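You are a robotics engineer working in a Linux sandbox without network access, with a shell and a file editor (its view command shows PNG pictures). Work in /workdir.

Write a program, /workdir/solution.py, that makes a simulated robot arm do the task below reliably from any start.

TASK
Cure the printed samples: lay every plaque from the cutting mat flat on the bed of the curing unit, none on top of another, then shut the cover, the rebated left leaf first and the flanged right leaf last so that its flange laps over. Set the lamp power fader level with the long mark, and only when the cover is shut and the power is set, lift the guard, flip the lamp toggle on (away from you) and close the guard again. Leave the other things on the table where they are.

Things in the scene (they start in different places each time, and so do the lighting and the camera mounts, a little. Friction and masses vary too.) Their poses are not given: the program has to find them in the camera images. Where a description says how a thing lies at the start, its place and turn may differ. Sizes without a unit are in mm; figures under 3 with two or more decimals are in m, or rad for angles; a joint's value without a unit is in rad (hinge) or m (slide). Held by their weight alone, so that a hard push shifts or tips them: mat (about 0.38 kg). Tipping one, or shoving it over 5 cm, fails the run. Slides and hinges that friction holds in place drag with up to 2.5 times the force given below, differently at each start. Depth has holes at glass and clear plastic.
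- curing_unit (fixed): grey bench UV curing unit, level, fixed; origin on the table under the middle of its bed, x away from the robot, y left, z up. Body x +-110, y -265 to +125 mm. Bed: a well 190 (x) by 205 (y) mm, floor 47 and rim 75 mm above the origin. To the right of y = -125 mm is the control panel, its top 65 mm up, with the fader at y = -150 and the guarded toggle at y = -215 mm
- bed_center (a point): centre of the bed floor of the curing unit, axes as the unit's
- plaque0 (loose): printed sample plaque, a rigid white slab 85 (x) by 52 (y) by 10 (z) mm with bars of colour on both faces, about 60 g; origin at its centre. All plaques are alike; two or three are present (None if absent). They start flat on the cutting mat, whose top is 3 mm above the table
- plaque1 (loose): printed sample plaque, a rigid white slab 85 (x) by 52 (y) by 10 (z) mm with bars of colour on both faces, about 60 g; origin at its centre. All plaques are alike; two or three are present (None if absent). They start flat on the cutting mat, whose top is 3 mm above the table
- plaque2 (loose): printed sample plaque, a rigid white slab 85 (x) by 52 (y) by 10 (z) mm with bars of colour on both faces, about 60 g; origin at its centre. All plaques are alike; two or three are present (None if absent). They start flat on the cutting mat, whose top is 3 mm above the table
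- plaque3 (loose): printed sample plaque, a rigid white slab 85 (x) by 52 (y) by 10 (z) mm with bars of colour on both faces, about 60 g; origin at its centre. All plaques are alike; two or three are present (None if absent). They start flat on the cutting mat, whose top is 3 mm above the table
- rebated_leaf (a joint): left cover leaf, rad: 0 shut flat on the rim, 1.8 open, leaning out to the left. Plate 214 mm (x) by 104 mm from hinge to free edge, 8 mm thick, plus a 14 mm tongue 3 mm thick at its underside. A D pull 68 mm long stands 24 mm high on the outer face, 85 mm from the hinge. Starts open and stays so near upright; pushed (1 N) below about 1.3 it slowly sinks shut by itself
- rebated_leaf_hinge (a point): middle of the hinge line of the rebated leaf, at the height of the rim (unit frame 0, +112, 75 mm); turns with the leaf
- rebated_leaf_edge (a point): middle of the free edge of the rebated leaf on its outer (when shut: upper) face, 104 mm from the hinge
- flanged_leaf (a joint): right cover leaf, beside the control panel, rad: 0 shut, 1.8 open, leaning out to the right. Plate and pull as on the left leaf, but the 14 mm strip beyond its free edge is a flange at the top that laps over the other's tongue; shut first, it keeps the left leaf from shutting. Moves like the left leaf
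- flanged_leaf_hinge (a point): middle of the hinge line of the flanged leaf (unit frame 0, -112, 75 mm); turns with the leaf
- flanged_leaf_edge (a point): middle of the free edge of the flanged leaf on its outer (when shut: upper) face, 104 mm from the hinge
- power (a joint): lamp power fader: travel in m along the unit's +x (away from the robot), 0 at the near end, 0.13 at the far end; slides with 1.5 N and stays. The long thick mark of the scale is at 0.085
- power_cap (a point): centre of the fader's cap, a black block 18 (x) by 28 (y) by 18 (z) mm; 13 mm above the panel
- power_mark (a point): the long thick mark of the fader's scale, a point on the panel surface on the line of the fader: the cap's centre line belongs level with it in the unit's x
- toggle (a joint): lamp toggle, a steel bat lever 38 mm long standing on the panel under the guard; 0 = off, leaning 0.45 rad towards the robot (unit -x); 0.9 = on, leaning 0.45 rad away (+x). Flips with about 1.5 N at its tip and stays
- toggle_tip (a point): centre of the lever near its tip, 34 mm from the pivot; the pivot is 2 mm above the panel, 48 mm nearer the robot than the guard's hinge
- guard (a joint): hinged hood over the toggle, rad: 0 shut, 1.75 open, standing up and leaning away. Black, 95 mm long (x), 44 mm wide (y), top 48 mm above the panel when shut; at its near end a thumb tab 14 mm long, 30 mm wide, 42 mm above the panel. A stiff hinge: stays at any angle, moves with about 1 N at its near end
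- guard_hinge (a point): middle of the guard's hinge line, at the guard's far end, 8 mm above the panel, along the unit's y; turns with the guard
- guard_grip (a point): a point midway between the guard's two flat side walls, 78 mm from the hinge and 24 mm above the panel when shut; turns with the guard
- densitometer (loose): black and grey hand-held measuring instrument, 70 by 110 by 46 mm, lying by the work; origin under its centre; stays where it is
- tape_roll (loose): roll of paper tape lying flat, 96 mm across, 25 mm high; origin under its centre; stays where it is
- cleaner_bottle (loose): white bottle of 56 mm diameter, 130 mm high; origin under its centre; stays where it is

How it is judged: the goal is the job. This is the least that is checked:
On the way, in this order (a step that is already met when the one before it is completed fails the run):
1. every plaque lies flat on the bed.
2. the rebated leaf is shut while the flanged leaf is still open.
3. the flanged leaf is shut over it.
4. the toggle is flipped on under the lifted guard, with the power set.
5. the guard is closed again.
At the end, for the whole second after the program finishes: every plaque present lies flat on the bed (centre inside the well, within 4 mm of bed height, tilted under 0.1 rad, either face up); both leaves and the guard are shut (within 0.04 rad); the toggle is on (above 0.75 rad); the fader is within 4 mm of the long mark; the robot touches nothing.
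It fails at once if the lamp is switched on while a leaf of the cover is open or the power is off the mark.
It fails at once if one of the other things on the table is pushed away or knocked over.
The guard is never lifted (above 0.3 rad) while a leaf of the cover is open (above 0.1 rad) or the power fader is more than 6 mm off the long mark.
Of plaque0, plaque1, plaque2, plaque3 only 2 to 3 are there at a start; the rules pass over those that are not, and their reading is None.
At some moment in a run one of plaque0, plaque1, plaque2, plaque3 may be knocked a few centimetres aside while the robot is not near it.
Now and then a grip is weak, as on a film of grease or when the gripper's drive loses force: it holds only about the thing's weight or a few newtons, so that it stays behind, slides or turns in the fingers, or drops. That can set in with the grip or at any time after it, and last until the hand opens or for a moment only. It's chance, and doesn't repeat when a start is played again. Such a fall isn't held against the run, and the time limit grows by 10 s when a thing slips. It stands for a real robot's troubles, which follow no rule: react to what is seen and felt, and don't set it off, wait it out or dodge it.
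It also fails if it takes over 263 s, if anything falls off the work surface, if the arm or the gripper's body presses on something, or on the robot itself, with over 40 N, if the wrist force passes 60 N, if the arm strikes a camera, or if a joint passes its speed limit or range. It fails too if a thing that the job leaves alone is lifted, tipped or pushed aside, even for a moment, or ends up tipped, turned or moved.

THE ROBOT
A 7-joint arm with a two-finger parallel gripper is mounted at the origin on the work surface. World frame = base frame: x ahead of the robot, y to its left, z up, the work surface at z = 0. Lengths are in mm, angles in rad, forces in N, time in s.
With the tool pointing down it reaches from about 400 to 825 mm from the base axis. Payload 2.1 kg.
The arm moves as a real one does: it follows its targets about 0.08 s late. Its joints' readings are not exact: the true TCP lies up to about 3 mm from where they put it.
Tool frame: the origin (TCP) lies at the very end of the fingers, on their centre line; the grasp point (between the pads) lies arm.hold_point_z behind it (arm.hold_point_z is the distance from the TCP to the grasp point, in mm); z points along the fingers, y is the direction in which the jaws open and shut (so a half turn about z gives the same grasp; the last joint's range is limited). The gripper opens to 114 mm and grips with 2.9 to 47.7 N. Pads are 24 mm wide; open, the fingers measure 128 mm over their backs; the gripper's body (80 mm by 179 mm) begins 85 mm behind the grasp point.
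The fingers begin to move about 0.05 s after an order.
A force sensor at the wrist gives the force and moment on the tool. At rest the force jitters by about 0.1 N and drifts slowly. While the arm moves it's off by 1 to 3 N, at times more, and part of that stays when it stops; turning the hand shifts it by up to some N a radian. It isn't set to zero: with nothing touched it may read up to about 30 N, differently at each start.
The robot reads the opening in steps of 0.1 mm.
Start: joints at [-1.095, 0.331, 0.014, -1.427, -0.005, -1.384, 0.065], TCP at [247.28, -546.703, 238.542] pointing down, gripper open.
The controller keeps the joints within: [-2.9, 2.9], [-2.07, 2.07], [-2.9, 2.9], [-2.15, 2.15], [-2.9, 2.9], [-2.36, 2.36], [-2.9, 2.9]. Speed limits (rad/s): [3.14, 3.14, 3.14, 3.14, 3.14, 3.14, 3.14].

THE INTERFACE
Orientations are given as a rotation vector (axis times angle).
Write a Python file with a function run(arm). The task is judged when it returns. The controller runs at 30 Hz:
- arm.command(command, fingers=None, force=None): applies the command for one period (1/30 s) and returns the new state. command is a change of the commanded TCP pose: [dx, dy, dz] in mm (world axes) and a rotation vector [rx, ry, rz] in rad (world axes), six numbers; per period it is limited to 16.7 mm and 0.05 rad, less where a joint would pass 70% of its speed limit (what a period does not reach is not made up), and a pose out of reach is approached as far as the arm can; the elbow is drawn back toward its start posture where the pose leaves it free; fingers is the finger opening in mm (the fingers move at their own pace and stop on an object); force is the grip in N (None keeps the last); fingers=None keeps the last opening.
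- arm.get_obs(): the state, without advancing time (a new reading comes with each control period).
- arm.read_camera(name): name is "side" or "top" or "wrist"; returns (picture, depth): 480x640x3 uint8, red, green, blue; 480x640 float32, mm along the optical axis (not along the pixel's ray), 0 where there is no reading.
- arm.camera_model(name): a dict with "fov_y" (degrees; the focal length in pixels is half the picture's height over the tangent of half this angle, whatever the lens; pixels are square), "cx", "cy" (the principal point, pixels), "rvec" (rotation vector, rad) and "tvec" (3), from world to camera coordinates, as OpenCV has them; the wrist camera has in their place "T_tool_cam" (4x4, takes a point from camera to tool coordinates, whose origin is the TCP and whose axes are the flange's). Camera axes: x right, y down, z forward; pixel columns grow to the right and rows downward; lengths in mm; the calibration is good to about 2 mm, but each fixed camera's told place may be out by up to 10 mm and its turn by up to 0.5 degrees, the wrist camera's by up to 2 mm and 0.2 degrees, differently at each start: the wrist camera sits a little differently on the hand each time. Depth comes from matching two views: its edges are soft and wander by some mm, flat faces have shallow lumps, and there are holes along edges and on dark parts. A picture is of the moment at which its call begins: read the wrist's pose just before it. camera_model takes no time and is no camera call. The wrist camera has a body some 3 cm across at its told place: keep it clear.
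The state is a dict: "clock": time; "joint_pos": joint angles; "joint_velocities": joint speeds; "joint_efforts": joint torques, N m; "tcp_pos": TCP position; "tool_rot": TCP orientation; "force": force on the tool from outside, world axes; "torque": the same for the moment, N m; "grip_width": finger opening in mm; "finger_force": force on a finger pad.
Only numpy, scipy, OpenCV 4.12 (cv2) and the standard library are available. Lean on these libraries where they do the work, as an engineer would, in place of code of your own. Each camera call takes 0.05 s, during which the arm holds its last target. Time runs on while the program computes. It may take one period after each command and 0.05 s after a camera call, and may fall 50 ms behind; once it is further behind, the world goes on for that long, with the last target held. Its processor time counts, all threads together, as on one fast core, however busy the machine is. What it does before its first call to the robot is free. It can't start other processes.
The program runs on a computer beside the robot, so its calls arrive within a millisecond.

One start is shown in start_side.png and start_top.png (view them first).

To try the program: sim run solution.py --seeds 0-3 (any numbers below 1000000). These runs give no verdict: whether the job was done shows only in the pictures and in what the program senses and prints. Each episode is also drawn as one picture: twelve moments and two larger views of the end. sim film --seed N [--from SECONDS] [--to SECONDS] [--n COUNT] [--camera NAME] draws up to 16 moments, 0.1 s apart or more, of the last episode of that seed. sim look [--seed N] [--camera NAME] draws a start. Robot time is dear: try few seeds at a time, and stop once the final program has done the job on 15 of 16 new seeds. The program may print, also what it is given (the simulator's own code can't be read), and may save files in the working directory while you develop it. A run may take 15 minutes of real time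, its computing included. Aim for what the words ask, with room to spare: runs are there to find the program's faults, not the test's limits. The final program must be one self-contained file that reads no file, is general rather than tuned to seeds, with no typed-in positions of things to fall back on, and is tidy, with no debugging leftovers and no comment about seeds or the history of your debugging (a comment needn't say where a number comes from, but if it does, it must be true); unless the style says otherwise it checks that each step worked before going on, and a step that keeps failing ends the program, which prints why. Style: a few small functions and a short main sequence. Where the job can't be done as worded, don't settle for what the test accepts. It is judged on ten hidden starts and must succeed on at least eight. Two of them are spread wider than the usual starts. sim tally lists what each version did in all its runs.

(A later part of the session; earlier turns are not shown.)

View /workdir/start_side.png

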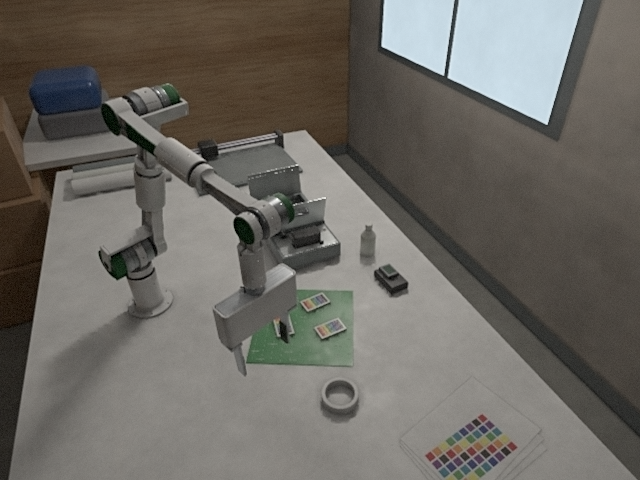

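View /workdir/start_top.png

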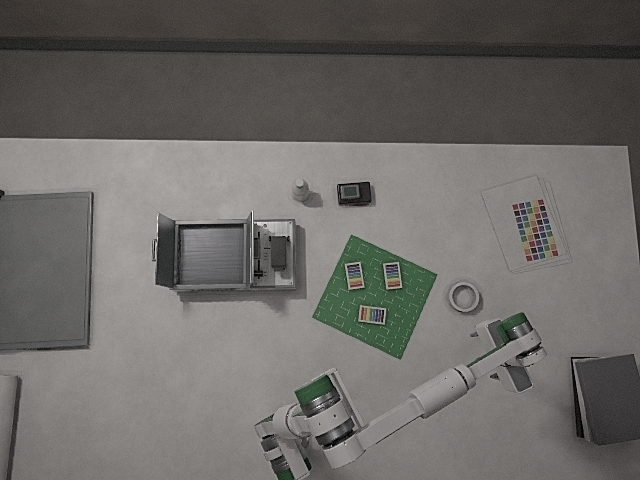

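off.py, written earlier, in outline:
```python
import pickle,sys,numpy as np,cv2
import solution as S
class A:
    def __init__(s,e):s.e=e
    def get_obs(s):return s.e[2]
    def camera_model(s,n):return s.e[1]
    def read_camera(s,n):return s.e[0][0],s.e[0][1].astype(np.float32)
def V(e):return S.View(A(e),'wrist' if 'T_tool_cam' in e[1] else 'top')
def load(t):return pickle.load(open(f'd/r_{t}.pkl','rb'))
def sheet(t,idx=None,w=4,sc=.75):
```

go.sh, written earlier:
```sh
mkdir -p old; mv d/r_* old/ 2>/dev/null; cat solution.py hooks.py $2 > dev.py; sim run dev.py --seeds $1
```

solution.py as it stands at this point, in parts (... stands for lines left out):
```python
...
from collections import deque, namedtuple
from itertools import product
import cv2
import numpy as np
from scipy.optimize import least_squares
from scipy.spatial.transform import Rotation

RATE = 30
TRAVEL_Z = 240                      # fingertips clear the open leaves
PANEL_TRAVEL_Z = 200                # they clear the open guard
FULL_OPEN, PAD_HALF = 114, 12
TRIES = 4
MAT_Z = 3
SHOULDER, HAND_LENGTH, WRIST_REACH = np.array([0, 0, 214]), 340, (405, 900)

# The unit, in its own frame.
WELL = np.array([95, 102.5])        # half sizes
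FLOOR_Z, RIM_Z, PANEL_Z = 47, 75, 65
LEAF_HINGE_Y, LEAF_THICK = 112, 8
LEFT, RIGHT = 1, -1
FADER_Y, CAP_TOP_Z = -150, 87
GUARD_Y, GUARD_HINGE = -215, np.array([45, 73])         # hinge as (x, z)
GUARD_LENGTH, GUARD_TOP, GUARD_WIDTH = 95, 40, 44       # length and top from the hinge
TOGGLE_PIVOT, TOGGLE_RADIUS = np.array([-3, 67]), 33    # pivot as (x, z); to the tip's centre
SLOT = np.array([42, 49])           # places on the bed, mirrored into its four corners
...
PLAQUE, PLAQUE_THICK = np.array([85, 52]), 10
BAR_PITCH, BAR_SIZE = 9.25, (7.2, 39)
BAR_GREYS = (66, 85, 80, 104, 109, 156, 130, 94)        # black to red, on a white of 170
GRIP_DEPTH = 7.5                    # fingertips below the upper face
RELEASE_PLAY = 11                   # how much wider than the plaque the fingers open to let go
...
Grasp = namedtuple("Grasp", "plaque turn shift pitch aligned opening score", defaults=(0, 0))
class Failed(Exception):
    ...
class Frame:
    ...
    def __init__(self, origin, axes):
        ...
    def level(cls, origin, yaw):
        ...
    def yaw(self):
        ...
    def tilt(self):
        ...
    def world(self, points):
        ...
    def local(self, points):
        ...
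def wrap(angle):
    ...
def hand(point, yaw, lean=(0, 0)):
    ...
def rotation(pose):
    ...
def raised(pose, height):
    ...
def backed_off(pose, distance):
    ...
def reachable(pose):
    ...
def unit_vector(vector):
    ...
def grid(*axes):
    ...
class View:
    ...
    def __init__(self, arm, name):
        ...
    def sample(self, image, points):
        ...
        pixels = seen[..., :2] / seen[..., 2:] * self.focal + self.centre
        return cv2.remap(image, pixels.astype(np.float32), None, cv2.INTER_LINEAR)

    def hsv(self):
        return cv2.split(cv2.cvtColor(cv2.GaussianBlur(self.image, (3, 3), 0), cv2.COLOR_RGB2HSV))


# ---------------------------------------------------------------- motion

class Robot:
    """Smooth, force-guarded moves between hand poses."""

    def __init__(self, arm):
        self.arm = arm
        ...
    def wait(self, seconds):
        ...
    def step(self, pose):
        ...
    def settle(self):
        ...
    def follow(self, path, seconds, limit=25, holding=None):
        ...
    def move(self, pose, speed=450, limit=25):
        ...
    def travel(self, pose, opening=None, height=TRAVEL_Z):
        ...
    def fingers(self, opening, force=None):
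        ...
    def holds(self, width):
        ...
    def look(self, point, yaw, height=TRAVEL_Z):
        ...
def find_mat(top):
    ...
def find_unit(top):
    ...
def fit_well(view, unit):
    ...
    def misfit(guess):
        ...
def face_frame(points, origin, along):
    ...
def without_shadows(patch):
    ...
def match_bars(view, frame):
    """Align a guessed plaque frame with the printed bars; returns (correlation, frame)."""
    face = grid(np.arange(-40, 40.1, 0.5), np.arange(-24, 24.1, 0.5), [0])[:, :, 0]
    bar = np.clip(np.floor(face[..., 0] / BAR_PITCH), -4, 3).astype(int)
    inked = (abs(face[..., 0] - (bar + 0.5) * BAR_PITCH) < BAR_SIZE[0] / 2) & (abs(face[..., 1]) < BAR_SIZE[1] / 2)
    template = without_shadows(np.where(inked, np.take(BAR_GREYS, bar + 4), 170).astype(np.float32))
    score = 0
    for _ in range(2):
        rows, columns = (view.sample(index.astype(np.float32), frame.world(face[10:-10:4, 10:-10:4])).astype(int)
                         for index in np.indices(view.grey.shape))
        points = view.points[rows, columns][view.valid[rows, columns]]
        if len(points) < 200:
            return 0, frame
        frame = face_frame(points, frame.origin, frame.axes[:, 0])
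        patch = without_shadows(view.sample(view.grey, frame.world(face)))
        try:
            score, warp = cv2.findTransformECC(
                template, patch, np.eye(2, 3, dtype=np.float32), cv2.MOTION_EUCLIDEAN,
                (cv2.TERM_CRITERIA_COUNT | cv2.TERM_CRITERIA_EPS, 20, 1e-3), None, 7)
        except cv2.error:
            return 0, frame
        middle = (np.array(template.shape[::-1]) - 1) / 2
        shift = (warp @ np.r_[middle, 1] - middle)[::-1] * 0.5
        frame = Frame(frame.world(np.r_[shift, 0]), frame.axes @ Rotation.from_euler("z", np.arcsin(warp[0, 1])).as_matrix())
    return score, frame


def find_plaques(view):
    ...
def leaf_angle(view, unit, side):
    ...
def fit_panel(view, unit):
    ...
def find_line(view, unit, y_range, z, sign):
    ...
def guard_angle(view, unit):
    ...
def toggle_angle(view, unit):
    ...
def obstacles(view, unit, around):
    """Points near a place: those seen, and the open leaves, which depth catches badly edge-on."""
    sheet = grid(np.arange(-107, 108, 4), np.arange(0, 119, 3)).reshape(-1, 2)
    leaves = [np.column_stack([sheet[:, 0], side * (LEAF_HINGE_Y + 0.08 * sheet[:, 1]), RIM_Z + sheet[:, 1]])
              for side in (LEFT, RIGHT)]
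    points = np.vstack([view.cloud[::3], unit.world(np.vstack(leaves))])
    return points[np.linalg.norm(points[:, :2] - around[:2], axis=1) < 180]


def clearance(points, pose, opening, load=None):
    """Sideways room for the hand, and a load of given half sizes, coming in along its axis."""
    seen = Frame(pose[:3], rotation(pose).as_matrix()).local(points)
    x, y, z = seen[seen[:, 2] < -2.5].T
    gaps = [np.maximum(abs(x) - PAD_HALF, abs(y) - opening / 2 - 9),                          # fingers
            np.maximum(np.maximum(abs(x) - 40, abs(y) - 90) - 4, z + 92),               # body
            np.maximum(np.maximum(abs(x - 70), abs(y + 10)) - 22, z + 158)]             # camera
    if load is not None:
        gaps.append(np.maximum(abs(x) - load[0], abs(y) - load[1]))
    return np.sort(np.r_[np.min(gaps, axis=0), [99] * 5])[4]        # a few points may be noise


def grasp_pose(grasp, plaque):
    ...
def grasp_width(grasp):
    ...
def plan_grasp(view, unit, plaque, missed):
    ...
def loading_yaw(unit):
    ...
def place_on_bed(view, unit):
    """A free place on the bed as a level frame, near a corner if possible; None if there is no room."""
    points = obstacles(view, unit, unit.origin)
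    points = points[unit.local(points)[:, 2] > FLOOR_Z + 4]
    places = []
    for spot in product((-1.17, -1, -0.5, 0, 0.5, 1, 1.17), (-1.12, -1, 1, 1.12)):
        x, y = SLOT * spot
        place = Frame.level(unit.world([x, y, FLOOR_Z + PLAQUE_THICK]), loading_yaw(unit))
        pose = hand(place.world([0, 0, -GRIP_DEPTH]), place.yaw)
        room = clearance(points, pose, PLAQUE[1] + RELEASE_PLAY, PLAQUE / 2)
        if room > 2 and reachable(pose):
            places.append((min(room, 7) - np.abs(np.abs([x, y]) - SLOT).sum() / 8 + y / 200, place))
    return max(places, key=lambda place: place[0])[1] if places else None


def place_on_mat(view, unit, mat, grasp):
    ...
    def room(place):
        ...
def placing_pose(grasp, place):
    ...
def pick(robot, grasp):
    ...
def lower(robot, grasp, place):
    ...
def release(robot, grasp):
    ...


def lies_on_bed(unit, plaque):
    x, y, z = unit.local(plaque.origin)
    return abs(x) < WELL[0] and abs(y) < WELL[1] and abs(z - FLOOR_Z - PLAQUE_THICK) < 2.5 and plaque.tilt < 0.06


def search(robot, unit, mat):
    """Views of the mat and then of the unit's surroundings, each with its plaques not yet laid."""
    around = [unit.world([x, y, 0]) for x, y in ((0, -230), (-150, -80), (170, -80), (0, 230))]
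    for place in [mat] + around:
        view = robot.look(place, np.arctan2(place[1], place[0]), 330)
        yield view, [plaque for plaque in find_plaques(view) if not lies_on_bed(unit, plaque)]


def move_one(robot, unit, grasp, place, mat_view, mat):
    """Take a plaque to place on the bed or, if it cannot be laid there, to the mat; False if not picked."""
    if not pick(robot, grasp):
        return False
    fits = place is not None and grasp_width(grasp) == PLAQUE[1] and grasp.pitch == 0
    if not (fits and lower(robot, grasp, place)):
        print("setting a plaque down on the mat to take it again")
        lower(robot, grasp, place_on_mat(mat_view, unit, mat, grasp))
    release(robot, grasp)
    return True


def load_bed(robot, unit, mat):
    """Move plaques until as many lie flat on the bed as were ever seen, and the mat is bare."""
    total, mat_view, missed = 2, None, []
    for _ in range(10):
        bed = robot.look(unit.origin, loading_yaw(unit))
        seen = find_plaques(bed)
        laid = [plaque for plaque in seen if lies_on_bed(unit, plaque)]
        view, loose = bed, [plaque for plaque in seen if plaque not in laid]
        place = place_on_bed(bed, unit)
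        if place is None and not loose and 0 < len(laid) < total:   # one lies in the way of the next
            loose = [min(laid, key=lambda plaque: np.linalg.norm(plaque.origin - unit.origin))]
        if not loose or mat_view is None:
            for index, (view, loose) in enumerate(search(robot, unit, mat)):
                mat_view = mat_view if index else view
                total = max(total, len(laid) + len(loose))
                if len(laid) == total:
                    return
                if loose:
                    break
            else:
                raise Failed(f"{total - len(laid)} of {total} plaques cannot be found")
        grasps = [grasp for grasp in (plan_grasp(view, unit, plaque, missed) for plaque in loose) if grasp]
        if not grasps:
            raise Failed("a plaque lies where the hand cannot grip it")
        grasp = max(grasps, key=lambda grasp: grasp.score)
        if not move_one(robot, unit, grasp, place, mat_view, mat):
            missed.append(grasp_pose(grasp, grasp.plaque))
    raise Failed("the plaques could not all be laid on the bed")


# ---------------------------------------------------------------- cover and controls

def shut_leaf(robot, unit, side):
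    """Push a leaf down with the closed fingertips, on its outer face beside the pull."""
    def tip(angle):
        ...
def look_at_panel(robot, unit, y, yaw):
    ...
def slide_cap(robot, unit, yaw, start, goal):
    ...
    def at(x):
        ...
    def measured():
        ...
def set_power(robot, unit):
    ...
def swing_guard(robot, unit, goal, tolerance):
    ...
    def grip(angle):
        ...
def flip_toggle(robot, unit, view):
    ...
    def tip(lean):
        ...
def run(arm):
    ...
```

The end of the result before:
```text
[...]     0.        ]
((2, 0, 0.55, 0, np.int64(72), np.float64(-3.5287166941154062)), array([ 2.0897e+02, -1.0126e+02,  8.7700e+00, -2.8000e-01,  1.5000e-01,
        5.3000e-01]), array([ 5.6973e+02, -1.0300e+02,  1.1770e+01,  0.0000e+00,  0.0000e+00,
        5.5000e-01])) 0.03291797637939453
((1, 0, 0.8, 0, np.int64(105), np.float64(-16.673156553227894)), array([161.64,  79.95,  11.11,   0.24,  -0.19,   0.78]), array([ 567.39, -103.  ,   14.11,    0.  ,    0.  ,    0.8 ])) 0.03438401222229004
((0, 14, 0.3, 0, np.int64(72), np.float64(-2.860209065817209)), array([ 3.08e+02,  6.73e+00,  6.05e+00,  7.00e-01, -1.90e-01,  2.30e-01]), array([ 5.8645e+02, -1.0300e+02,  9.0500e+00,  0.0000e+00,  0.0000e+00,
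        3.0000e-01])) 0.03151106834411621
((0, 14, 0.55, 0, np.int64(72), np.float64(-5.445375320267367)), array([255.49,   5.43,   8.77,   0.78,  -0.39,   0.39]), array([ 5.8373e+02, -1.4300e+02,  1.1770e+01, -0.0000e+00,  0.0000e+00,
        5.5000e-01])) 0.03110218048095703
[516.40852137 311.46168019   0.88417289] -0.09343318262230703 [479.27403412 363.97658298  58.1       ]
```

```bash
cd /workdir; sed -i 's| / 8 + y / 200| / 8 - y / 200|' solution.py; sed -i "1s/.*/_PLAN={'89.49':[-290,-230],'76.28':[-260,-200],'83.29':[-225,-160],'88.05':[-320,-240]}/" inj.py; sh go.sh 0,3,4,5 inj.py;  grep -v -e place_on_bed -e find_mat -e find_unit -e 'p0) ' -e 'True w51' -e 'w72.0 ff0.0$' d/r_*.log | cut -c5-230; grep False d/r*.log
```

```text
seed 0: ran (123.57 s, 1.18 s of it while the program computed)
  peaks (forces smoothed over 0.04 s; joint_speed as a share of its limit): {'wrist_N': 13.64, 'joint_speed': 0.76}
  printed:
    a plaque slipped out on the way
    a plaque slipped out on the way
    setting a plaque down on the mat to take it again
    stopped: LOADED
    tag 89.49
seed 3: stopped at 141.45 s: the arm or the gripper's body pressed on something with over 40 N (gripper body/arm wrist3 on flanged_leaf_c1) (141.45 s, 1.66 s of it while the program computed)
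  peaks (forces smoothed over 0.04 s; joint_speed as a share of its limit): {'wrist_N': 40.31, 'joint_speed': 0.45}
  printed:
    a plaque slipped out on the way
    a plaque stayed behind
    a plaque slipped out on the way
    a plaque stayed behind
    setting a plaque down on the mat to take it again
    tag 88.05
seed 4: ran (97.89 s, 1.27 s of it while the program computed)
  peaks (forces smoothed over 0.04 s; joint_speed as a share of its limit): {'wrist_N': 6.25, 'joint_speed': 0.62}
  printed:
    a plaque slipped out on the way
    setting a plaque down on the mat to take it again
    a plaque slipped out on the way
    a plaque stayed behind
    stopped: LOADED
    tag 76.28
seed 5: ran (74.34 s, 1.24 s of it while the program computed)
  peaks (forces smoothed over 0.04 s; joint_speed as a share of its limit): {'wrist_N': 2.0, 'joint_speed': 0.38}
  printed:
    a plaque stayed behind
    a plaque slipped out on the way
    a plaque slipped out on the way
    stopped: a plaque lies where the hand cannot grip it
    tag 83.29
seed 0 drawn, picture: /workdir/pics/film_18_0.png
seed 3 drawn, picture: /workdir/pics/film_18_3.png
seed 4 drawn, picture: /workdir/pics/film_18_4.png
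seed 5 drawn, picture: /workdir/pics/film_18_5.png
4 run
76.28.log:6.3 v1 fit_well F([568.6 226.6  -1.2] yaw-0.089 tilt0.000) w113.6 ff0.0
76.28.log:7.2 v2 find_plaques [] w113.6 ff0.0
76.28.log:10.4 v3 find_plaques [F([ 514.9 -293.1   10.2] yaw1.856 tilt0.012), F([ 384.1 -206.1   10.4] yaw-2.060 tilt0.015)] w113.6 ff0.0
76.28.log:18.9 DROP at [ -97. -253.  241.]
76.28.log:19.9 v4 lower True w0.5 ff0.0
76.28.log:21.8 v5 find_plaques [] w113.6 ff0.0
76.28.log:24.9 v6 find_plaques [F([ 514.9 -293.    10.2] yaw1.855 tilt0.004)] w113.6 ff0.0
76.28.log:40.8 v8 find_plaques [F([520.9 182.4  55.5] yaw-1.664 tilt0.002)] w113.6 ff0.0
76.28.log:44.0 v9 find_plaques [] w113.6 ff0.0
76.28.log:45.6 v10 find_plaques [F([519.8 183.9  54.9] yaw-1.663 tilt0.006), F([254.7 107.8   8.4] yaw1.930 tilt0.003)] w113.6 ff0.0
76.28.log:45.6 v10 plan_grasp G(-9.4 t3 s0 o105 a0 p0.55) w113.6 ff0.0
76.28.log:      ecc 0.84
76.28.log:48.8 v11 find_plaques [F([255.2 108.7   8.8] yaw1.926 tilt0.010)] w105.0 ff0.0
76.28.log:51.4 v11 pick True w84.3 ff30.0
76.28.log:51.4 v11 place_on_mat F([ 480.2 -205.1   13. ] yaw0.000 tilt0.000) w84.3 ff30.0
76.28.log:56.4 v11 lower True w84.3 ff30.0
76.28.log:61.1 v12 find_plaques [F([521.  182.2  55.7] yaw-1.664 tilt0.002)] w113.6 ff0.0
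76.28.log:64.3 v13 find_plaques [F([ 481.  -203.4   10.6] yaw1.575 tilt0.008)] w113.6 ff0.0
76.28.log:73.5 DROP at [   8. -189.  243.]
76.28.log:74.3 v14 lower True w0.5 ff0.0
76.28.log:76.2 v15 find_plaques [F([641.  245.   72.5] yaw-1.547 tilt1.550), F([520.9 182.3  55.6] yaw-1.664 tilt0.002)] w113.6 ff0.0
76.28.log:80.6 v17 find_plaques [F([639.9 245.1  71.1] yaw-1.569 tilt1.552), F([520.9 182.3  55.4] yaw-1.666 tilt0.005)] w113.6 ff0.0
76.28.log:80.8 v17 plan_grasp G(-30.0 t1 s0 o105 a0 p-0.8) w113.6 ff0.0
76.28.log:85.2 v18 find_plaques [F([642.  244.   69.8] yaw-1.562 tilt1.567)] w105.0 ff0.0
76.28.log:89.6 v18 pick False w105.0 ff0.0
76.28.log:93.4 v19 find_plaques [F([620.8 231.6  55.2] yaw-1.270 tilt0.007), F([520.9 182.4  55.4] yaw-1.665 tilt0.002)] w113.6 ff0.0
76.28.log:96.6 v20 find_plaques [] w113.6 ff0.0
83.29.log:6.4 v1 fit_well F([560.9 242.5   0.7] yaw-0.044 tilt0.000) w113.6 ff0.0
83.29.log:7.2 v2 find_plaques [] w113.6 ff0.0
83.29.log:10.5 v3 find_plaques [F([ 595.7 -306.8   12.8] yaw-1.521 tilt0.006), F([ 570.  -174.3   12.8] yaw1.206 tilt0.005), F([ 468.1 -151.5   13. ] yaw1.473 tilt0.003)] w113.6 ff0.0
83.29.log:      ecc 0.80
83.29.log:21.6 v5 find_plaques [] w113.6 ff0.0
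83.29.log:24.9 v6 find_plaques [F([ 595.7 -306.8   12.6] yaw-1.519 tilt0.012), F([ 570.  -174.3   12.9] yaw1.205 tilt0.008), F([ 460.2 -150.5   12.9] yaw1.477 tilt0.016)] w113.6 ff0.0
83.29.log:34.3 DROP at [  -7. -213.  241.]
83.29.log:35.3 v7 lower True w0.5 ff0.0
83.29.log:37.2 v8 find_plaques [] w113.6 ff0.0
83.29.log:40.4 v9 find_plaques [F([ 570.  -174.3   12.8] yaw1.205 tilt0.006), F([ 460.1 -150.4   13.1] yaw1.478 tilt0.005)] w113.6 ff0.0
83.29.log:      ecc 0.87
83.29.log:55.2 v11 find_plaques [F([523.8 185.   57.1] yaw1.515 tilt0.004)] w113.6 ff0.0
83.29.log:      ecc 0.69
83.29.log:58.5 v12 find_plaques [F([ 570.  -174.3   12.8] yaw1.207 tilt0.009)] w113.6 ff0.0
83.29.log:67.1 DROP at [  34. -153.  241.]
83.29.log:67.8 v13 lower True w2.0 ff0.0
83.29.log:69.7 v14 find_plaques [F([627.  279.4  57.3] yaw-1.616 tilt0.004), F([523.9 184.9  57.1] yaw1.517 tilt0.009)] w113.6 ff0.0
83.29.log:      ecc 0.83
83.29.log:72.9 v15 find_plaques [F([560.1  94.1  75.6] yaw3.108 tilt0.426)] w113.6 ff0.0
83.29.log:73.0 v15 plan_grasp None w113.6 ff0.0
88.05.log:6.5 v1 fit_well F([467.  300.8   1.6] yaw0.031 tilt0.000) w113.6 ff0.0
88.05.log:7.4 v2 find_plaques [] w113.6 ff0.0
88.05.log:11.1 v3 find_plaques [F([ 533.  -426.1   13.6] yaw0.176 tilt0.006), F([ 524.6 -272.5   14.3] yaw-2.986 tilt0.012), F([ 401.3 -278.6   14.1] yaw-2.399 tilt0.003)] w113.6 ff0.0
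88.05.log:      ecc 0.86
88.05.log:19.7 DROP at [ -63. -316.  240.]
88.05.log:20.9 v4 lower True w0.5 ff0.0
88.05.log:23.0 v5 find_plaques [] w113.6 ff0.0
88.05.log:26.7 v6 find_plaques [F([ 533.  -426.1   13.6] yaw0.177 tilt0.014), F([ 524.7 -272.5   14.3] yaw-2.986 tilt0.010)] w113.6 ff0.0
88.05.log:37.4 v8 find_plaques [] w113.6 ff0.0
88.05.log:41.6 v9 find_plaques [F([ 533.  -426.2   13.6] yaw0.176 tilt0.009), F([ 498.  -202.7   14.7] yaw-2.962 tilt0.007)] w113.6 ff0.0
88.05.log:55.6 v11 find_plaques [F([424.2 252.2  58.3] yaw-1.543 tilt0.013)] w113.6 ff0.0
88.05.log:59.2 v12 find_plaques [F([ 533.  -426.1   13.4] yaw0.177 tilt0.010)] w113.6 ff0.0
88.05.log:67.5 DROP at [  41. -234.  241.]
88.05.log:69.2 v13 lower True w0.5 ff0.0
88.05.log:71.4 v14 find_plaques [F([424.3 252.1  58.3] yaw-1.541 tilt0.015)] w113.6 ff0.0
88.05.log:75.0 v15 find_plaques [] w113.6 ff0.0
88.05.log:77.1 v16 find_plaques [F([522.5 146.7  76.2] yaw0.058 tilt0.040), F([423.1 253.4  58. ] yaw-1.538 tilt0.012), F([174.8  82.1  10.9] yaw-1.310 tilt0.033)] w113.6 ff0.0
88.05.log:77.1 v16 plan_grasp G(-9.8 t1 s0 o105 a0 p-0.3) w113.6 ff0.0
88.05.log:77.2 v16 plan_grasp G(-17.3 t1 s0 o105 a0 p0.8) w113.6 ff0.0
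88.05.log:      ecc 0.83
88.05.log:81.2 v17 find_plaques [F([423.4 252.4  58.4] yaw-1.541 tilt0.004), F([522.8 146.   76.3] yaw0.053 tilt0.001)] w105.0 ff0.0
88.05.log:85.2 v17 pick False w105.0 ff0.0
88.05.log:87.2 v18 find_plaques [F([424.3 252.1  58.4] yaw-1.542 tilt0.007)] w113.6 ff0.0
88.05.log:90.8 v19 find_plaques [] w113.6 ff0.0
88.05.log:93.0 v20 find_plaques [F([514.9 145.   75.7] yaw0.055 tilt0.007), F([423.1 253.4  57.9] yaw-1.538 tilt0.013), F([174.9  82.1  11. ] yaw-1.307 tilt0.023)] w113.6 ff0.0
88.05.log:93.0 v20 plan_grasp G(-8.5 t1 s0 o105 a0 p-0.3) w113.6 ff0.0
88.05.log:93.1 v20 plan_grasp G(-16.7 t1 s0 o105 a0 p0.8) w113.6 ff0.0
88.05.log:      ecc 0.78
88.05.log:97.1 v21 find_plaques [F([423.4 252.4  58.4] yaw-1.542 tilt0.005), F([515.2 144.4  76.3] yaw0.049 tilt0.003)] w105.0 ff0.0
88.05.log:99.7 v21 pick True w84.4 ff30.0
88.05.log:99.7 v21 place_on_mat F([ 489.5 -362.1   13. ] yaw0.000 tilt0.000) w84.4 ff30.0
88.05.log:105.4   contact lim5 short by [ 0.  0. -1.]
88.05.log:105.4 v21 lower True w84.4 ff30.0
88.05.log:110.6 v22 find_plaques [F([424.4 251.9  58.4] yaw-1.539 tilt0.008)] w113.6 ff0.0
88.05.log:114.8 v23 find_plaques [F([ 488.9 -360.8   13.9] yaw-1.570 tilt0.008)] w113.6 ff0.0
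88.05.log:128.7   contact lim5 short by [ 0.   0.  -0.4]
88.05.log:132.1 v25 find_plaques [F([508.2 257.2  58.1] yaw-1.533 tilt0.007), F([424.2 252.2  58.3] yaw-1.542 tilt0.010)] w113.6 ff0.0
88.05.log:135.6 v26 find_plaques [] w113.6 ff0.0
88.05.log:137.8 v27 find_plaques [F([507.1 258.5  57.9] yaw-1.534 tilt0.004), F([423.1 253.4  57.9] yaw-1.537 tilt0.014), F([174.9  82.1  11. ] yaw-1.310 tilt0.027)] w113.6 ff0.0
88.05.log:137.8 v27 plan_grasp G(-17.5 t1 s0 o105 a0 p0.8) w113.6 ff0.0
89.49.log:6.3 v1 fit_well F([550.1 213.    0.7] yaw-0.105 tilt0.000) w113.6 ff0.0
89.49.log:7.7 v2 find_plaques [] w113.6 ff0.0
89.49.log:11.1 v3 find_plaques [F([ 462.2 -405.2   12.1] yaw2.982 tilt0.014), F([ 343.6 -294.7   12.3] yaw-1.371 tilt0.025), F([ 430.  -242.    12.6] yaw2.026 tilt0.012)] w113.6 ff0.0
89.49.log:      ecc 0.80
89.49.log:18.9 DROP at [ -33. -286.  241.]
89.49.log:20.7 v4 lower True w0.5 ff0.0
89.49.log:22.9 v5 find_plaques [] w113.6 ff0.0
89.49.log:26.3 v6 find_plaques [F([ 343.6 -294.7   12.2] yaw-1.371 tilt0.017), F([ 430.  -242.    12.6] yaw2.028 tilt0.005)] w113.6 ff0.0
89.49.log:41.5 v8 find_plaques [F([502.3 168.1  57.5] yaw-1.674 tilt0.003)] w113.6 ff0.0
89.49.log:44.9 v9 find_plaques [F([ 343.6 -294.7   12.2] yaw-1.372 tilt0.017)] w113.6 ff0.0
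89.49.log:53.8 DROP at [ -34. -229.  239.]
89.49.log:55.6 v10 lower True w0.5 ff0.0
89.49.log:57.5 v11 find_plaques [F([502.4 168.1  57.5] yaw-1.675 tilt0.007)] w113.6 ff0.0
89.49.log:60.9 v12 find_plaques [] w113.6 ff0.0
89.49.log:62.5 v13 find_plaques [F([509.    3.8 122.9] yaw0.688 tilt0.006), F([462.9  60.3 101.3] yaw1.559 tilt0.746)] w113.6 ff0.0
89.49.log:74.6 v15 find_plaques [F([586.  160.4  57. ] yaw1.468 tilt0.006), F([502.3 168.1  57.5] yaw-1.675 tilt0.005)] w113.6 ff0.0
89.49.log:77.9 v16 find_plaques [] w113.6 ff0.0
89.49.log:79.6 v17 find_plaques [F([583.8 163.4  57.2] yaw1.466 tilt0.005), F([462.9  60.3 101. ] yaw1.556 tilt0.753)] w113.6 ff0.0
89.49.log:90.5   contact lim5 short by [  0.    0.  -17.5]
89.49.log:90.5 v18 lower False w51.5 ff30.1
89.49.log:90.5 v18 place_on_mat F([ 420.9 -289.7   13. ] yaw0.000 tilt0.000) w51.5 ff30.1
89.49.log:96.0   contact lim5 short by [  0.    0.  -19.1]
89.49.log:96.0 v18 lower False w51.5 ff30.0
89.49.log:100.4 v19 find_plaques [F([586.1 160.2  57.2] yaw1.467 tilt0.007), F([502.3 167.9  57.6] yaw-1.676 tilt0.005)] w113.6 ff0.0
89.49.log:103.8 v20 find_plaques [F([ 430.3 -288.3   12.4] yaw0.013 tilt0.004)] w113.6 ff0.0
89.49.log:115.3   contact lim5 short by [ 0.   0.  -1.5]
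89.49.log:118.9 v22 find_plaques [F([510.7 271.9  57.5] yaw1.473 tilt0.007), F([586.  160.4  57. ] yaw1.467 tilt0.002), F([502.2 168.1  57.3] yaw-1.675 tilt0.008)] w113.6 ff0.0
89.49.log:122.3 v23 find_plaques [] w113.6 ff0.0
d/r_76.28.log:78.8 v16 pick False w72.0 ff0.0
d/r_76.28.log:89.6 v18 pick False w105.0 ff0.0
d/r_83.29.log:18.9 v4 pick False w72.0 ff0.0
d/r_88.05.log:33.6 v7 pick False w72.0 ff0.0
d/r_88.05.log:85.2 v17 pick False w105.0 ff0.0
d/r_89.49.log:90.5 v18 lower False w51.5 ff30.1
d/r_89.49.log:96.0 v18 lower False w51.5 ff30.0
```

```bash
cd /workdir; cat > p5.py <<'E'
exec(open('ed.py').read())
rep('''    points = np.vstack([view.cloud[::3], unit.world(np.vstack(leaves))])
    return points[np.linalg.norm(points[:, :2] - around[:2], axis=1) < 180]
''','''    points = np.vstack([view.cloud[::3], unit.world(np.vstack(leaves))])
    return points[np.linalg.norm(points[:, :2] - around[:2], axis=1) < 160 + 2 * points[:, 2]]
''')
rep('''z + 158)]             # camera''','''z + 158),             # camera
            np.maximum(np.hypot(x, y) - 120, z + 240)]                                  # wrist''')
open('solution.py','w').write(s)
E
python3 p5.py; python3 -c "
from off import *
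np.set_printoptions(suppress=True,linewidth=150)
for t,a in(('83.29',18.9),('88.05',33.6)):
  T=np.array(load(t)['trace']);print(T[(T[:,0]>a-2.8)&(T[:,0]<a-1)][::4][:,[0,3,9,10,11]].round(1).tolist())
L=load('88.05');u=S.Frame.level([467,300.8,1.6],.031);v=V(L['views'][27])
for p in S.find_plaques(v):
  g=S.plan_grasp(v,u,p,[]);print(p.origin,g and g[1:])
T=np.array(load('89.49')['trace']);q=np.abs(np.diff(T[:,12:],axis=0))/np.diff(T[:,0])[:,None];print(q.max(0),T[q.argmax(0),0])
sheet('83.29',[15,14],2,1)"
```

View /workdir/m.png

```text
[[16.1, 22.9, -1.9, 72.0, 0.0], [16.2, 21.2, -2.3, 72.0, 0.0], [16.4, 17.4, -2.0, 72.0, 0.0], [16.5, 12.9, -1.8, 72.0, 0.0], [16.6, 8.8, -1.8, 72.0, 0.0], [16.8, 6.0, -1.7, 72.0, 0.0], [16.9, 5.3, -1.6, 69.1, 0.0], [17.0, 5.2, -1.7, 52.9, 0.0], [17.2, 5.2, -1.3, 51.7, 30.0], [17.3, 5.2, -1.1, 52.0, 5.7], [17.4, 6.1, -2.9, 52.0, 4.4], [17.6, 19.6, -2.1, 36.1, 0.0], [17.7, 39.7, -2.6, 4.8, 0.0], [17.8, 56.7, -2.4, 0.5, 0.0]]
[[30.8, 24.1, 0.3, 72.0, 0.0], [30.9, 23.0, 0.6, 72.0, 0.0], [31.1, 19.6, 0.4, 72.0, 0.0], [31.2, 15.1, 0.4, 72.0, 0.0], [31.3, 10.8, 0.0, 72.0, 0.0], [31.5, 7.6, -0.2, 72.0, 0.0], [31.6, 6.4, 0.1, 71.5, 0.0], [31.7, 6.3, 0.2, 57.3, 0.0], [31.9, 6.3, 0.3, 51.6, 30.0], [32.0, 6.3, 0.5, 51.8, 12.6], [32.1, 6.4, -0.1, 52.0, 4.0], [32.3, 14.9, -0.3, 46.1, 0.0], [32.4, 35.5, 0.4, 10.4, 0.0], [32.5, 55.0, -0.2, 0.6, 0.0]]
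[507.05447839 258.50512065  57.93118437] (2, 0, 0, 0, np.int64(72), np.float64(7.96432567822428))
[423.11271984 253.44419417  57.92540115] (2, 0, 0, 0, np.int64(63), np.float64(6.060547189371095))
[174.86948981  82.11226856  11.00126331] None
[1.08433696 0.61750151 0.65880356 0.63256202 1.42315087 0.81684161 2.09372929] [87.6583 11.6917 87.6917 87.825  87.6583 51.2167 87.6583]
```

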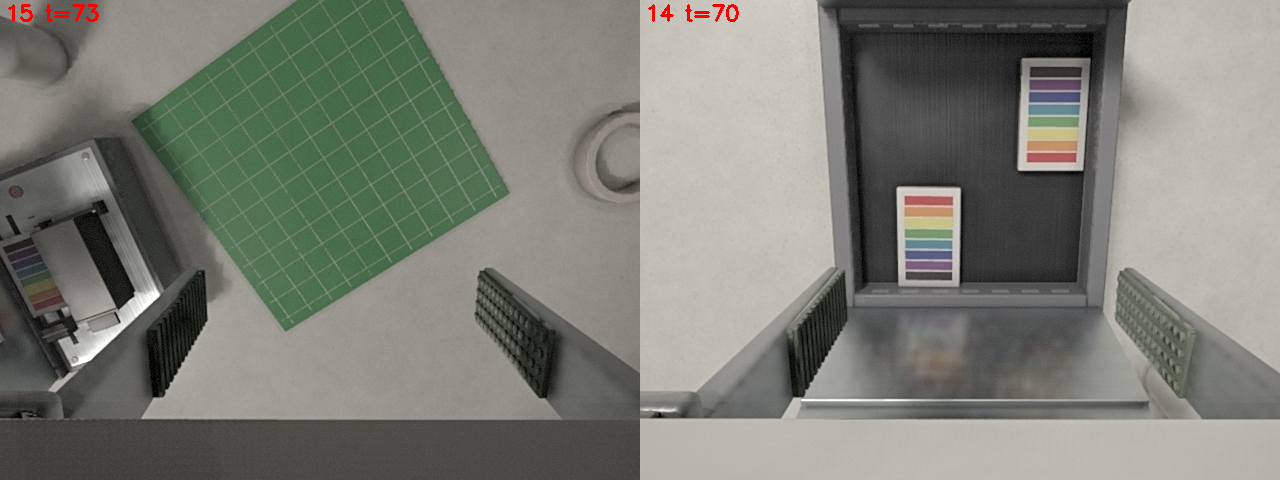

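```bash
cd /workdir; cat > p6.py <<'E'
exec(open('ed.py').read())
between("def search(","def move_one",'''def best_grasp(view, unit, plaques, missed):
    grasps = [plan_grasp(view, unit, plaque, missed) for plaque in plaques]
    return max(filter(None, grasps), key=lambda grasp: grasp.score, default=None)


def search(robot, unit, mat, round_number):
    """Views of the mat, then of the unit's surroundings. The fingers hide another part each round."""
    turns = (0, 1.5) if round_number % 2 == 0 else (1.5, 0)
    around = [(unit.world([x, y, 0]), 0) for x, y in ((0, -210), (-200, -80), (170, -80), (0, 230))]
    for place, turn in [(mat, turn) for turn in turns] + around:
        yield robot.look(place, np.arctan2(place[1], place[0]) + turn, SEARCH_Z)


''')
between("def load_bed","# -------",'''def load_bed(robot, unit, mat):
    """Move plaques until as many lie flat on the bed as were ever seen, and the mat is bare."""
    total, mat_view, missed = FEWEST_PLAQUES, None, []
    for round_number in range(LOADING_ROUNDS):
        bed = robot.look(unit.origin, loading_yaw(unit))
        seen = find_plaques(bed)
        laid = [plaque for plaque in seen if lies_on_bed(unit, plaque)]
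        astray = [plaque for plaque in seen if plaque not in laid]
        place = place_on_bed(bed, unit)
        if place is None and not astray and len(laid) < total:      # a laid one is in the way of the next
            astray = laid
        grasp = best_grasp(bed, unit, astray, missed) if mat_view else None
        for index, view in enumerate([] if grasp else search(robot, unit, mat, round_number)):
            mat_view = view if index == 0 else mat_view
            loose = [plaque for plaque in find_plaques(view) if not lies_on_bed(unit, plaque)]
            total = max(total, len(laid) + len(loose))
            if len(laid) == total:
                return
            grasp = best_grasp(view, unit, loose, missed)
            if grasp:
                break
        if not grasp:
            raise Failed(f"{total - len(laid)} of {total} plaques cannot be found or cannot be gripped")
        if not move_one(robot, unit, grasp, place, mat_view, mat):
            missed.append(grasp_pose(grasp, grasp.plaque))
    raise Failed("the plaques could not all be laid on the bed")


''')
rep("TRIES = 4\n","TRIES, LOADING_ROUNDS, FEWEST_PLAQUES = 4, 10, 2\n")
rep("PANEL_TRAVEL_Z = 200 ","SEARCH_Z = 340                      # the wrist camera takes in the whole mat\nPANEL_TRAVEL_Z = 200 ")
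rep("# they clear the open guard","# fingertips clear the open guard")
rep("(405, 900)\n","(405, 900)      # the arm, for reach checks\n")
rep('''        frame = Frame(frame.world(np.r_[shift, 0]), frame.axes @ Rotation.from_euler("z", np.arcsin(warp[0, 1])).as_matrix())
''','''        turn = Rotation.from_euler("z", np.arcsin(warp[0, 1])).as_matrix()
        frame = Frame(frame.world(np.r_[shift, 0]), frame.axes @ turn)
''')
rep("# ---------------------------------------------------------------- motion","# ---------------------------------------------------------------- motion")
open('solution.py','w').write(s)
E
python3 p6.py; sh go.sh 10-15;  grep -e contact -e False -e leaf_angle -e find_line -e _angle -e ecc -e 'fit_well' d/r_*.log | awk -F: '{if($1!=p){printf "\n%s: ",$1;p=$1}; sub(/ w[0-9.]+ ff.*/,"",$2); printf "%s | ",$2}'
```

```text
seed 10: ran (134.24 s, 1.12 s of it while the program computed)
  peaks (forces smoothed over 0.04 s; joint_speed as a share of its limit): {'wrist_N': 11.28, 'joint_speed': 0.52}
  printed:
    done: plaques loaded, cover shut, power set, lamp on, guard closed
    tag 106.78
seed 11: ran (122.64 s, 1.24 s of it while the program computed)
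  peaks (forces smoothed over 0.04 s; joint_speed as a share of its limit): {'wrist_N': 14.9, 'joint_speed': 0.53}
  printed:
    done: plaques loaded, cover shut, power set, lamp on, guard closed
    tag 69.46
seed 12: ran (104.87 s, 1.16 s of it while the program computed)
  peaks (forces smoothed over 0.04 s; joint_speed as a share of its limit): {'wrist_N': 8.3, 'joint_speed': 0.48}
  printed:
    done: plaques loaded, cover shut, power set, lamp on, guard closed
    tag 88.78
seed 13: ran (125.07 s, 1.14 s of it while the program computed)
  peaks (forces smoothed over 0.04 s; joint_speed as a share of its limit): {'wrist_N': 11.05, 'joint_speed': 0.47}
  printed:
    done: plaques loaded, cover shut, power set, lamp on, guard closed
    tag 67.96
seed 14: ran (153.97 s, 1.42 s of it while the program computed)
  peaks (forces smoothed over 0.04 s; joint_speed as a share of its limit): {'wrist_N': 10.57, 'joint_speed': 0.45}
  printed:
    setting a plaque down on the mat to take it again
    done: plaques loaded, cover shut, power set, lamp on, guard closed
    tag 102.25
seed 15: ran (129.64 s, 1.23 s of it while the program computed)
  peaks (forces smoothed over 0.04 s; joint_speed as a share of its limit): {'wrist_N': 6.91, 'joint_speed': 0.49}
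  printed:
    done: plaques loaded, cover shut, power set, lamp on, guard closed
    tag 75.24
seed 10 drawn, picture: /workdir/pics/film_24_10.png
seed 11 drawn, picture: /workdir/pics/film_24_11.png
seed 12 drawn, picture: /workdir/pics/film_24_12.png
seed 13 drawn, picture: /workdir/pics/film_24_13.png
seed 14 drawn, picture: /workdir/pics/film_24_14.png
seed 15 drawn, picture: /workdir/pics/film_24_15.png
6 run

d/r_102.25.log: 6.5 v1 fit_well F([6.329e+02 1.493e+02 4.000e-01] yaw0.093 tilt0.000) | 23.4   contact lim5 short by [ 0.   0.  -3.9] | 61.3   contact lim5 short by [ 0.   0.  -9.1] | 61.3 v10 lower False | 104.1 v16 leaf_angle -0.011 | 112.2 v17 leaf_angle -0.011 | 115.0 v18 find_line -60.5 | 115.0 v18 find_line 14.75 | 124.0 v19 find_line 14.0 | 124.0 v19 find_line 14.75 | 126.9 v20 guard_angle -0.005 | 136.2 v21 guard_angle 1.65 | 136.2 v21 toggle_angle -0.437 | 142.9 v22 toggle_angle 0.395 | 143.3 v23 guard_angle 1.65 | 152.7 v24 guard_angle 0.005 | 
d/r_106.78.log: 6.3 v1 fit_well F([568.  209.8  -2.2] yaw-0.073 tilt0.000) | 23.3   contact lim5 short by [ 0.   0.  -4.7] | 40.7   contact lim5 short by [ 0.   0.  -0.7] | 60.6   contact lim5 short by [ 0.   0.  -1.5] | 76.4 v13 leaf_angle -0.009 | 85.7 v14 leaf_angle -0.009 | 88.4 v15 find_line -51.75 | 88.4 v15 find_line 13.5 | 97.3 v16 find_line 11.0 | 97.3 v16 find_line 13.5 | 104.3 v17 find_line 13.25 | 104.3 v17 find_line 13.5 | 107.1 v18 guard_angle 0.0 | 116.5 v19 guard_angle 1.695 | 116.5 v19 toggle_angle -0.468 | 123.2 v20 toggle_angle 0.396 | 123.5 v21 guard_angle 1.69 | 132.9 v22 guard_angle 0.0 | 
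d/r_67.96.log: 6.4 v1 fit_well F([565.6 243.9   3.4] yaw-0.048 tilt0.000) | 75.3 v13 leaf_angle -0.015 | 84.6 v14 leaf_angle -0.012 | 87.3 v15 find_line -27.5 | 87.3 v15 find_line 13.5 | 95.3 v16 find_line 13.75 | 95.3 v16 find_line 13.5 | 98.1 v17 guard_angle 0.0 | 107.4 v18 guard_angle 1.63 | 107.4 v18 toggle_angle -0.473 | 114.1 v19 toggle_angle 0.375 | 114.5 v20 guard_angle 1.63 | 123.8 v21 guard_angle 0.01 | 
d/r_69.46.log: 6.3 v1 fit_well F([462.8 337.7  -2. ] yaw-0.105 tilt0.000) |       ecc 0.78 | 22.6   contact lim5 short by [ 0.   0.  -0.7] | 39.9   contact lim5 short by [ 0.   0.  -0.7] | 57.0   contact lim5 short by [ 0.  0. -1.] | 72.8 v13 leaf_angle -0.008 | 80.9 v14 leaf_angle -0.004 | 83.7 v15 find_line -51.25 | 83.7 v15 find_line 13.5 | 93.1 v16 find_line 13.5 | 93.1 v16 find_line 13.5 | 95.9 v17 guard_angle 0.0 | 105.3 v18 guard_angle 1.615 | 105.3 v18 toggle_angle -0.553 | 109.4   contact lim14 short by [ 1.4 -0.2 -0.5] | 111.7 v19 toggle_angle 0.308 | 112.1 v20 guard_angle 1.615 | 121.3 v21 guard_angle 0.0 | 
d/r_75.24.log: 6.2 v1 fit_well F([551.6 241.5   2.6] yaw-0.099 tilt0.000) |       ecc 0.84 | 73.3 v13 leaf_angle -0.012 | 82.6 v14 leaf_angle -0.012 | 85.3 v15 find_line -17.25 | 85.3 v15 find_line 13.5 | 92.9 v16 find_line 10.5 | 92.9 v16 find_line 13.75 | 99.9 v17 find_line 13.25 | 99.9 v17 find_line 13.75 | 102.8 v18 guard_angle -0.005 | 112.0 v19 guard_angle 1.645 | 112.0 v19 toggle_angle -0.391 | 118.8 v20 toggle_angle 0.427 | 119.1 v21 guard_angle 1.64 | 128.3 v22 guard_angle 0.0 | 
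d/r_88.78.log: 6.4 v1 fit_well F([526.7 248.4   1.7] yaw-0.069 tilt0.000) | 54.2 v10 leaf_angle -0.009 | 62.9 v11 leaf_angle -0.009 | 65.7 v12 find_line -61.0 | 65.7 v12 find_line 14.0 | 74.6 v13 find_line 12.75 | 74.6 v13 find_line 14.0 | 77.4 v14 guard_angle 0.0 | 86.7 v15 guard_angle 1.595 | 86.7 v15 toggle_angle -0.42 | 94.0 v16 toggle_angle 0.428 | 94.4 v17 guard_angle 1.6 | 103.6 v18 guard_angle 0.01 |
```

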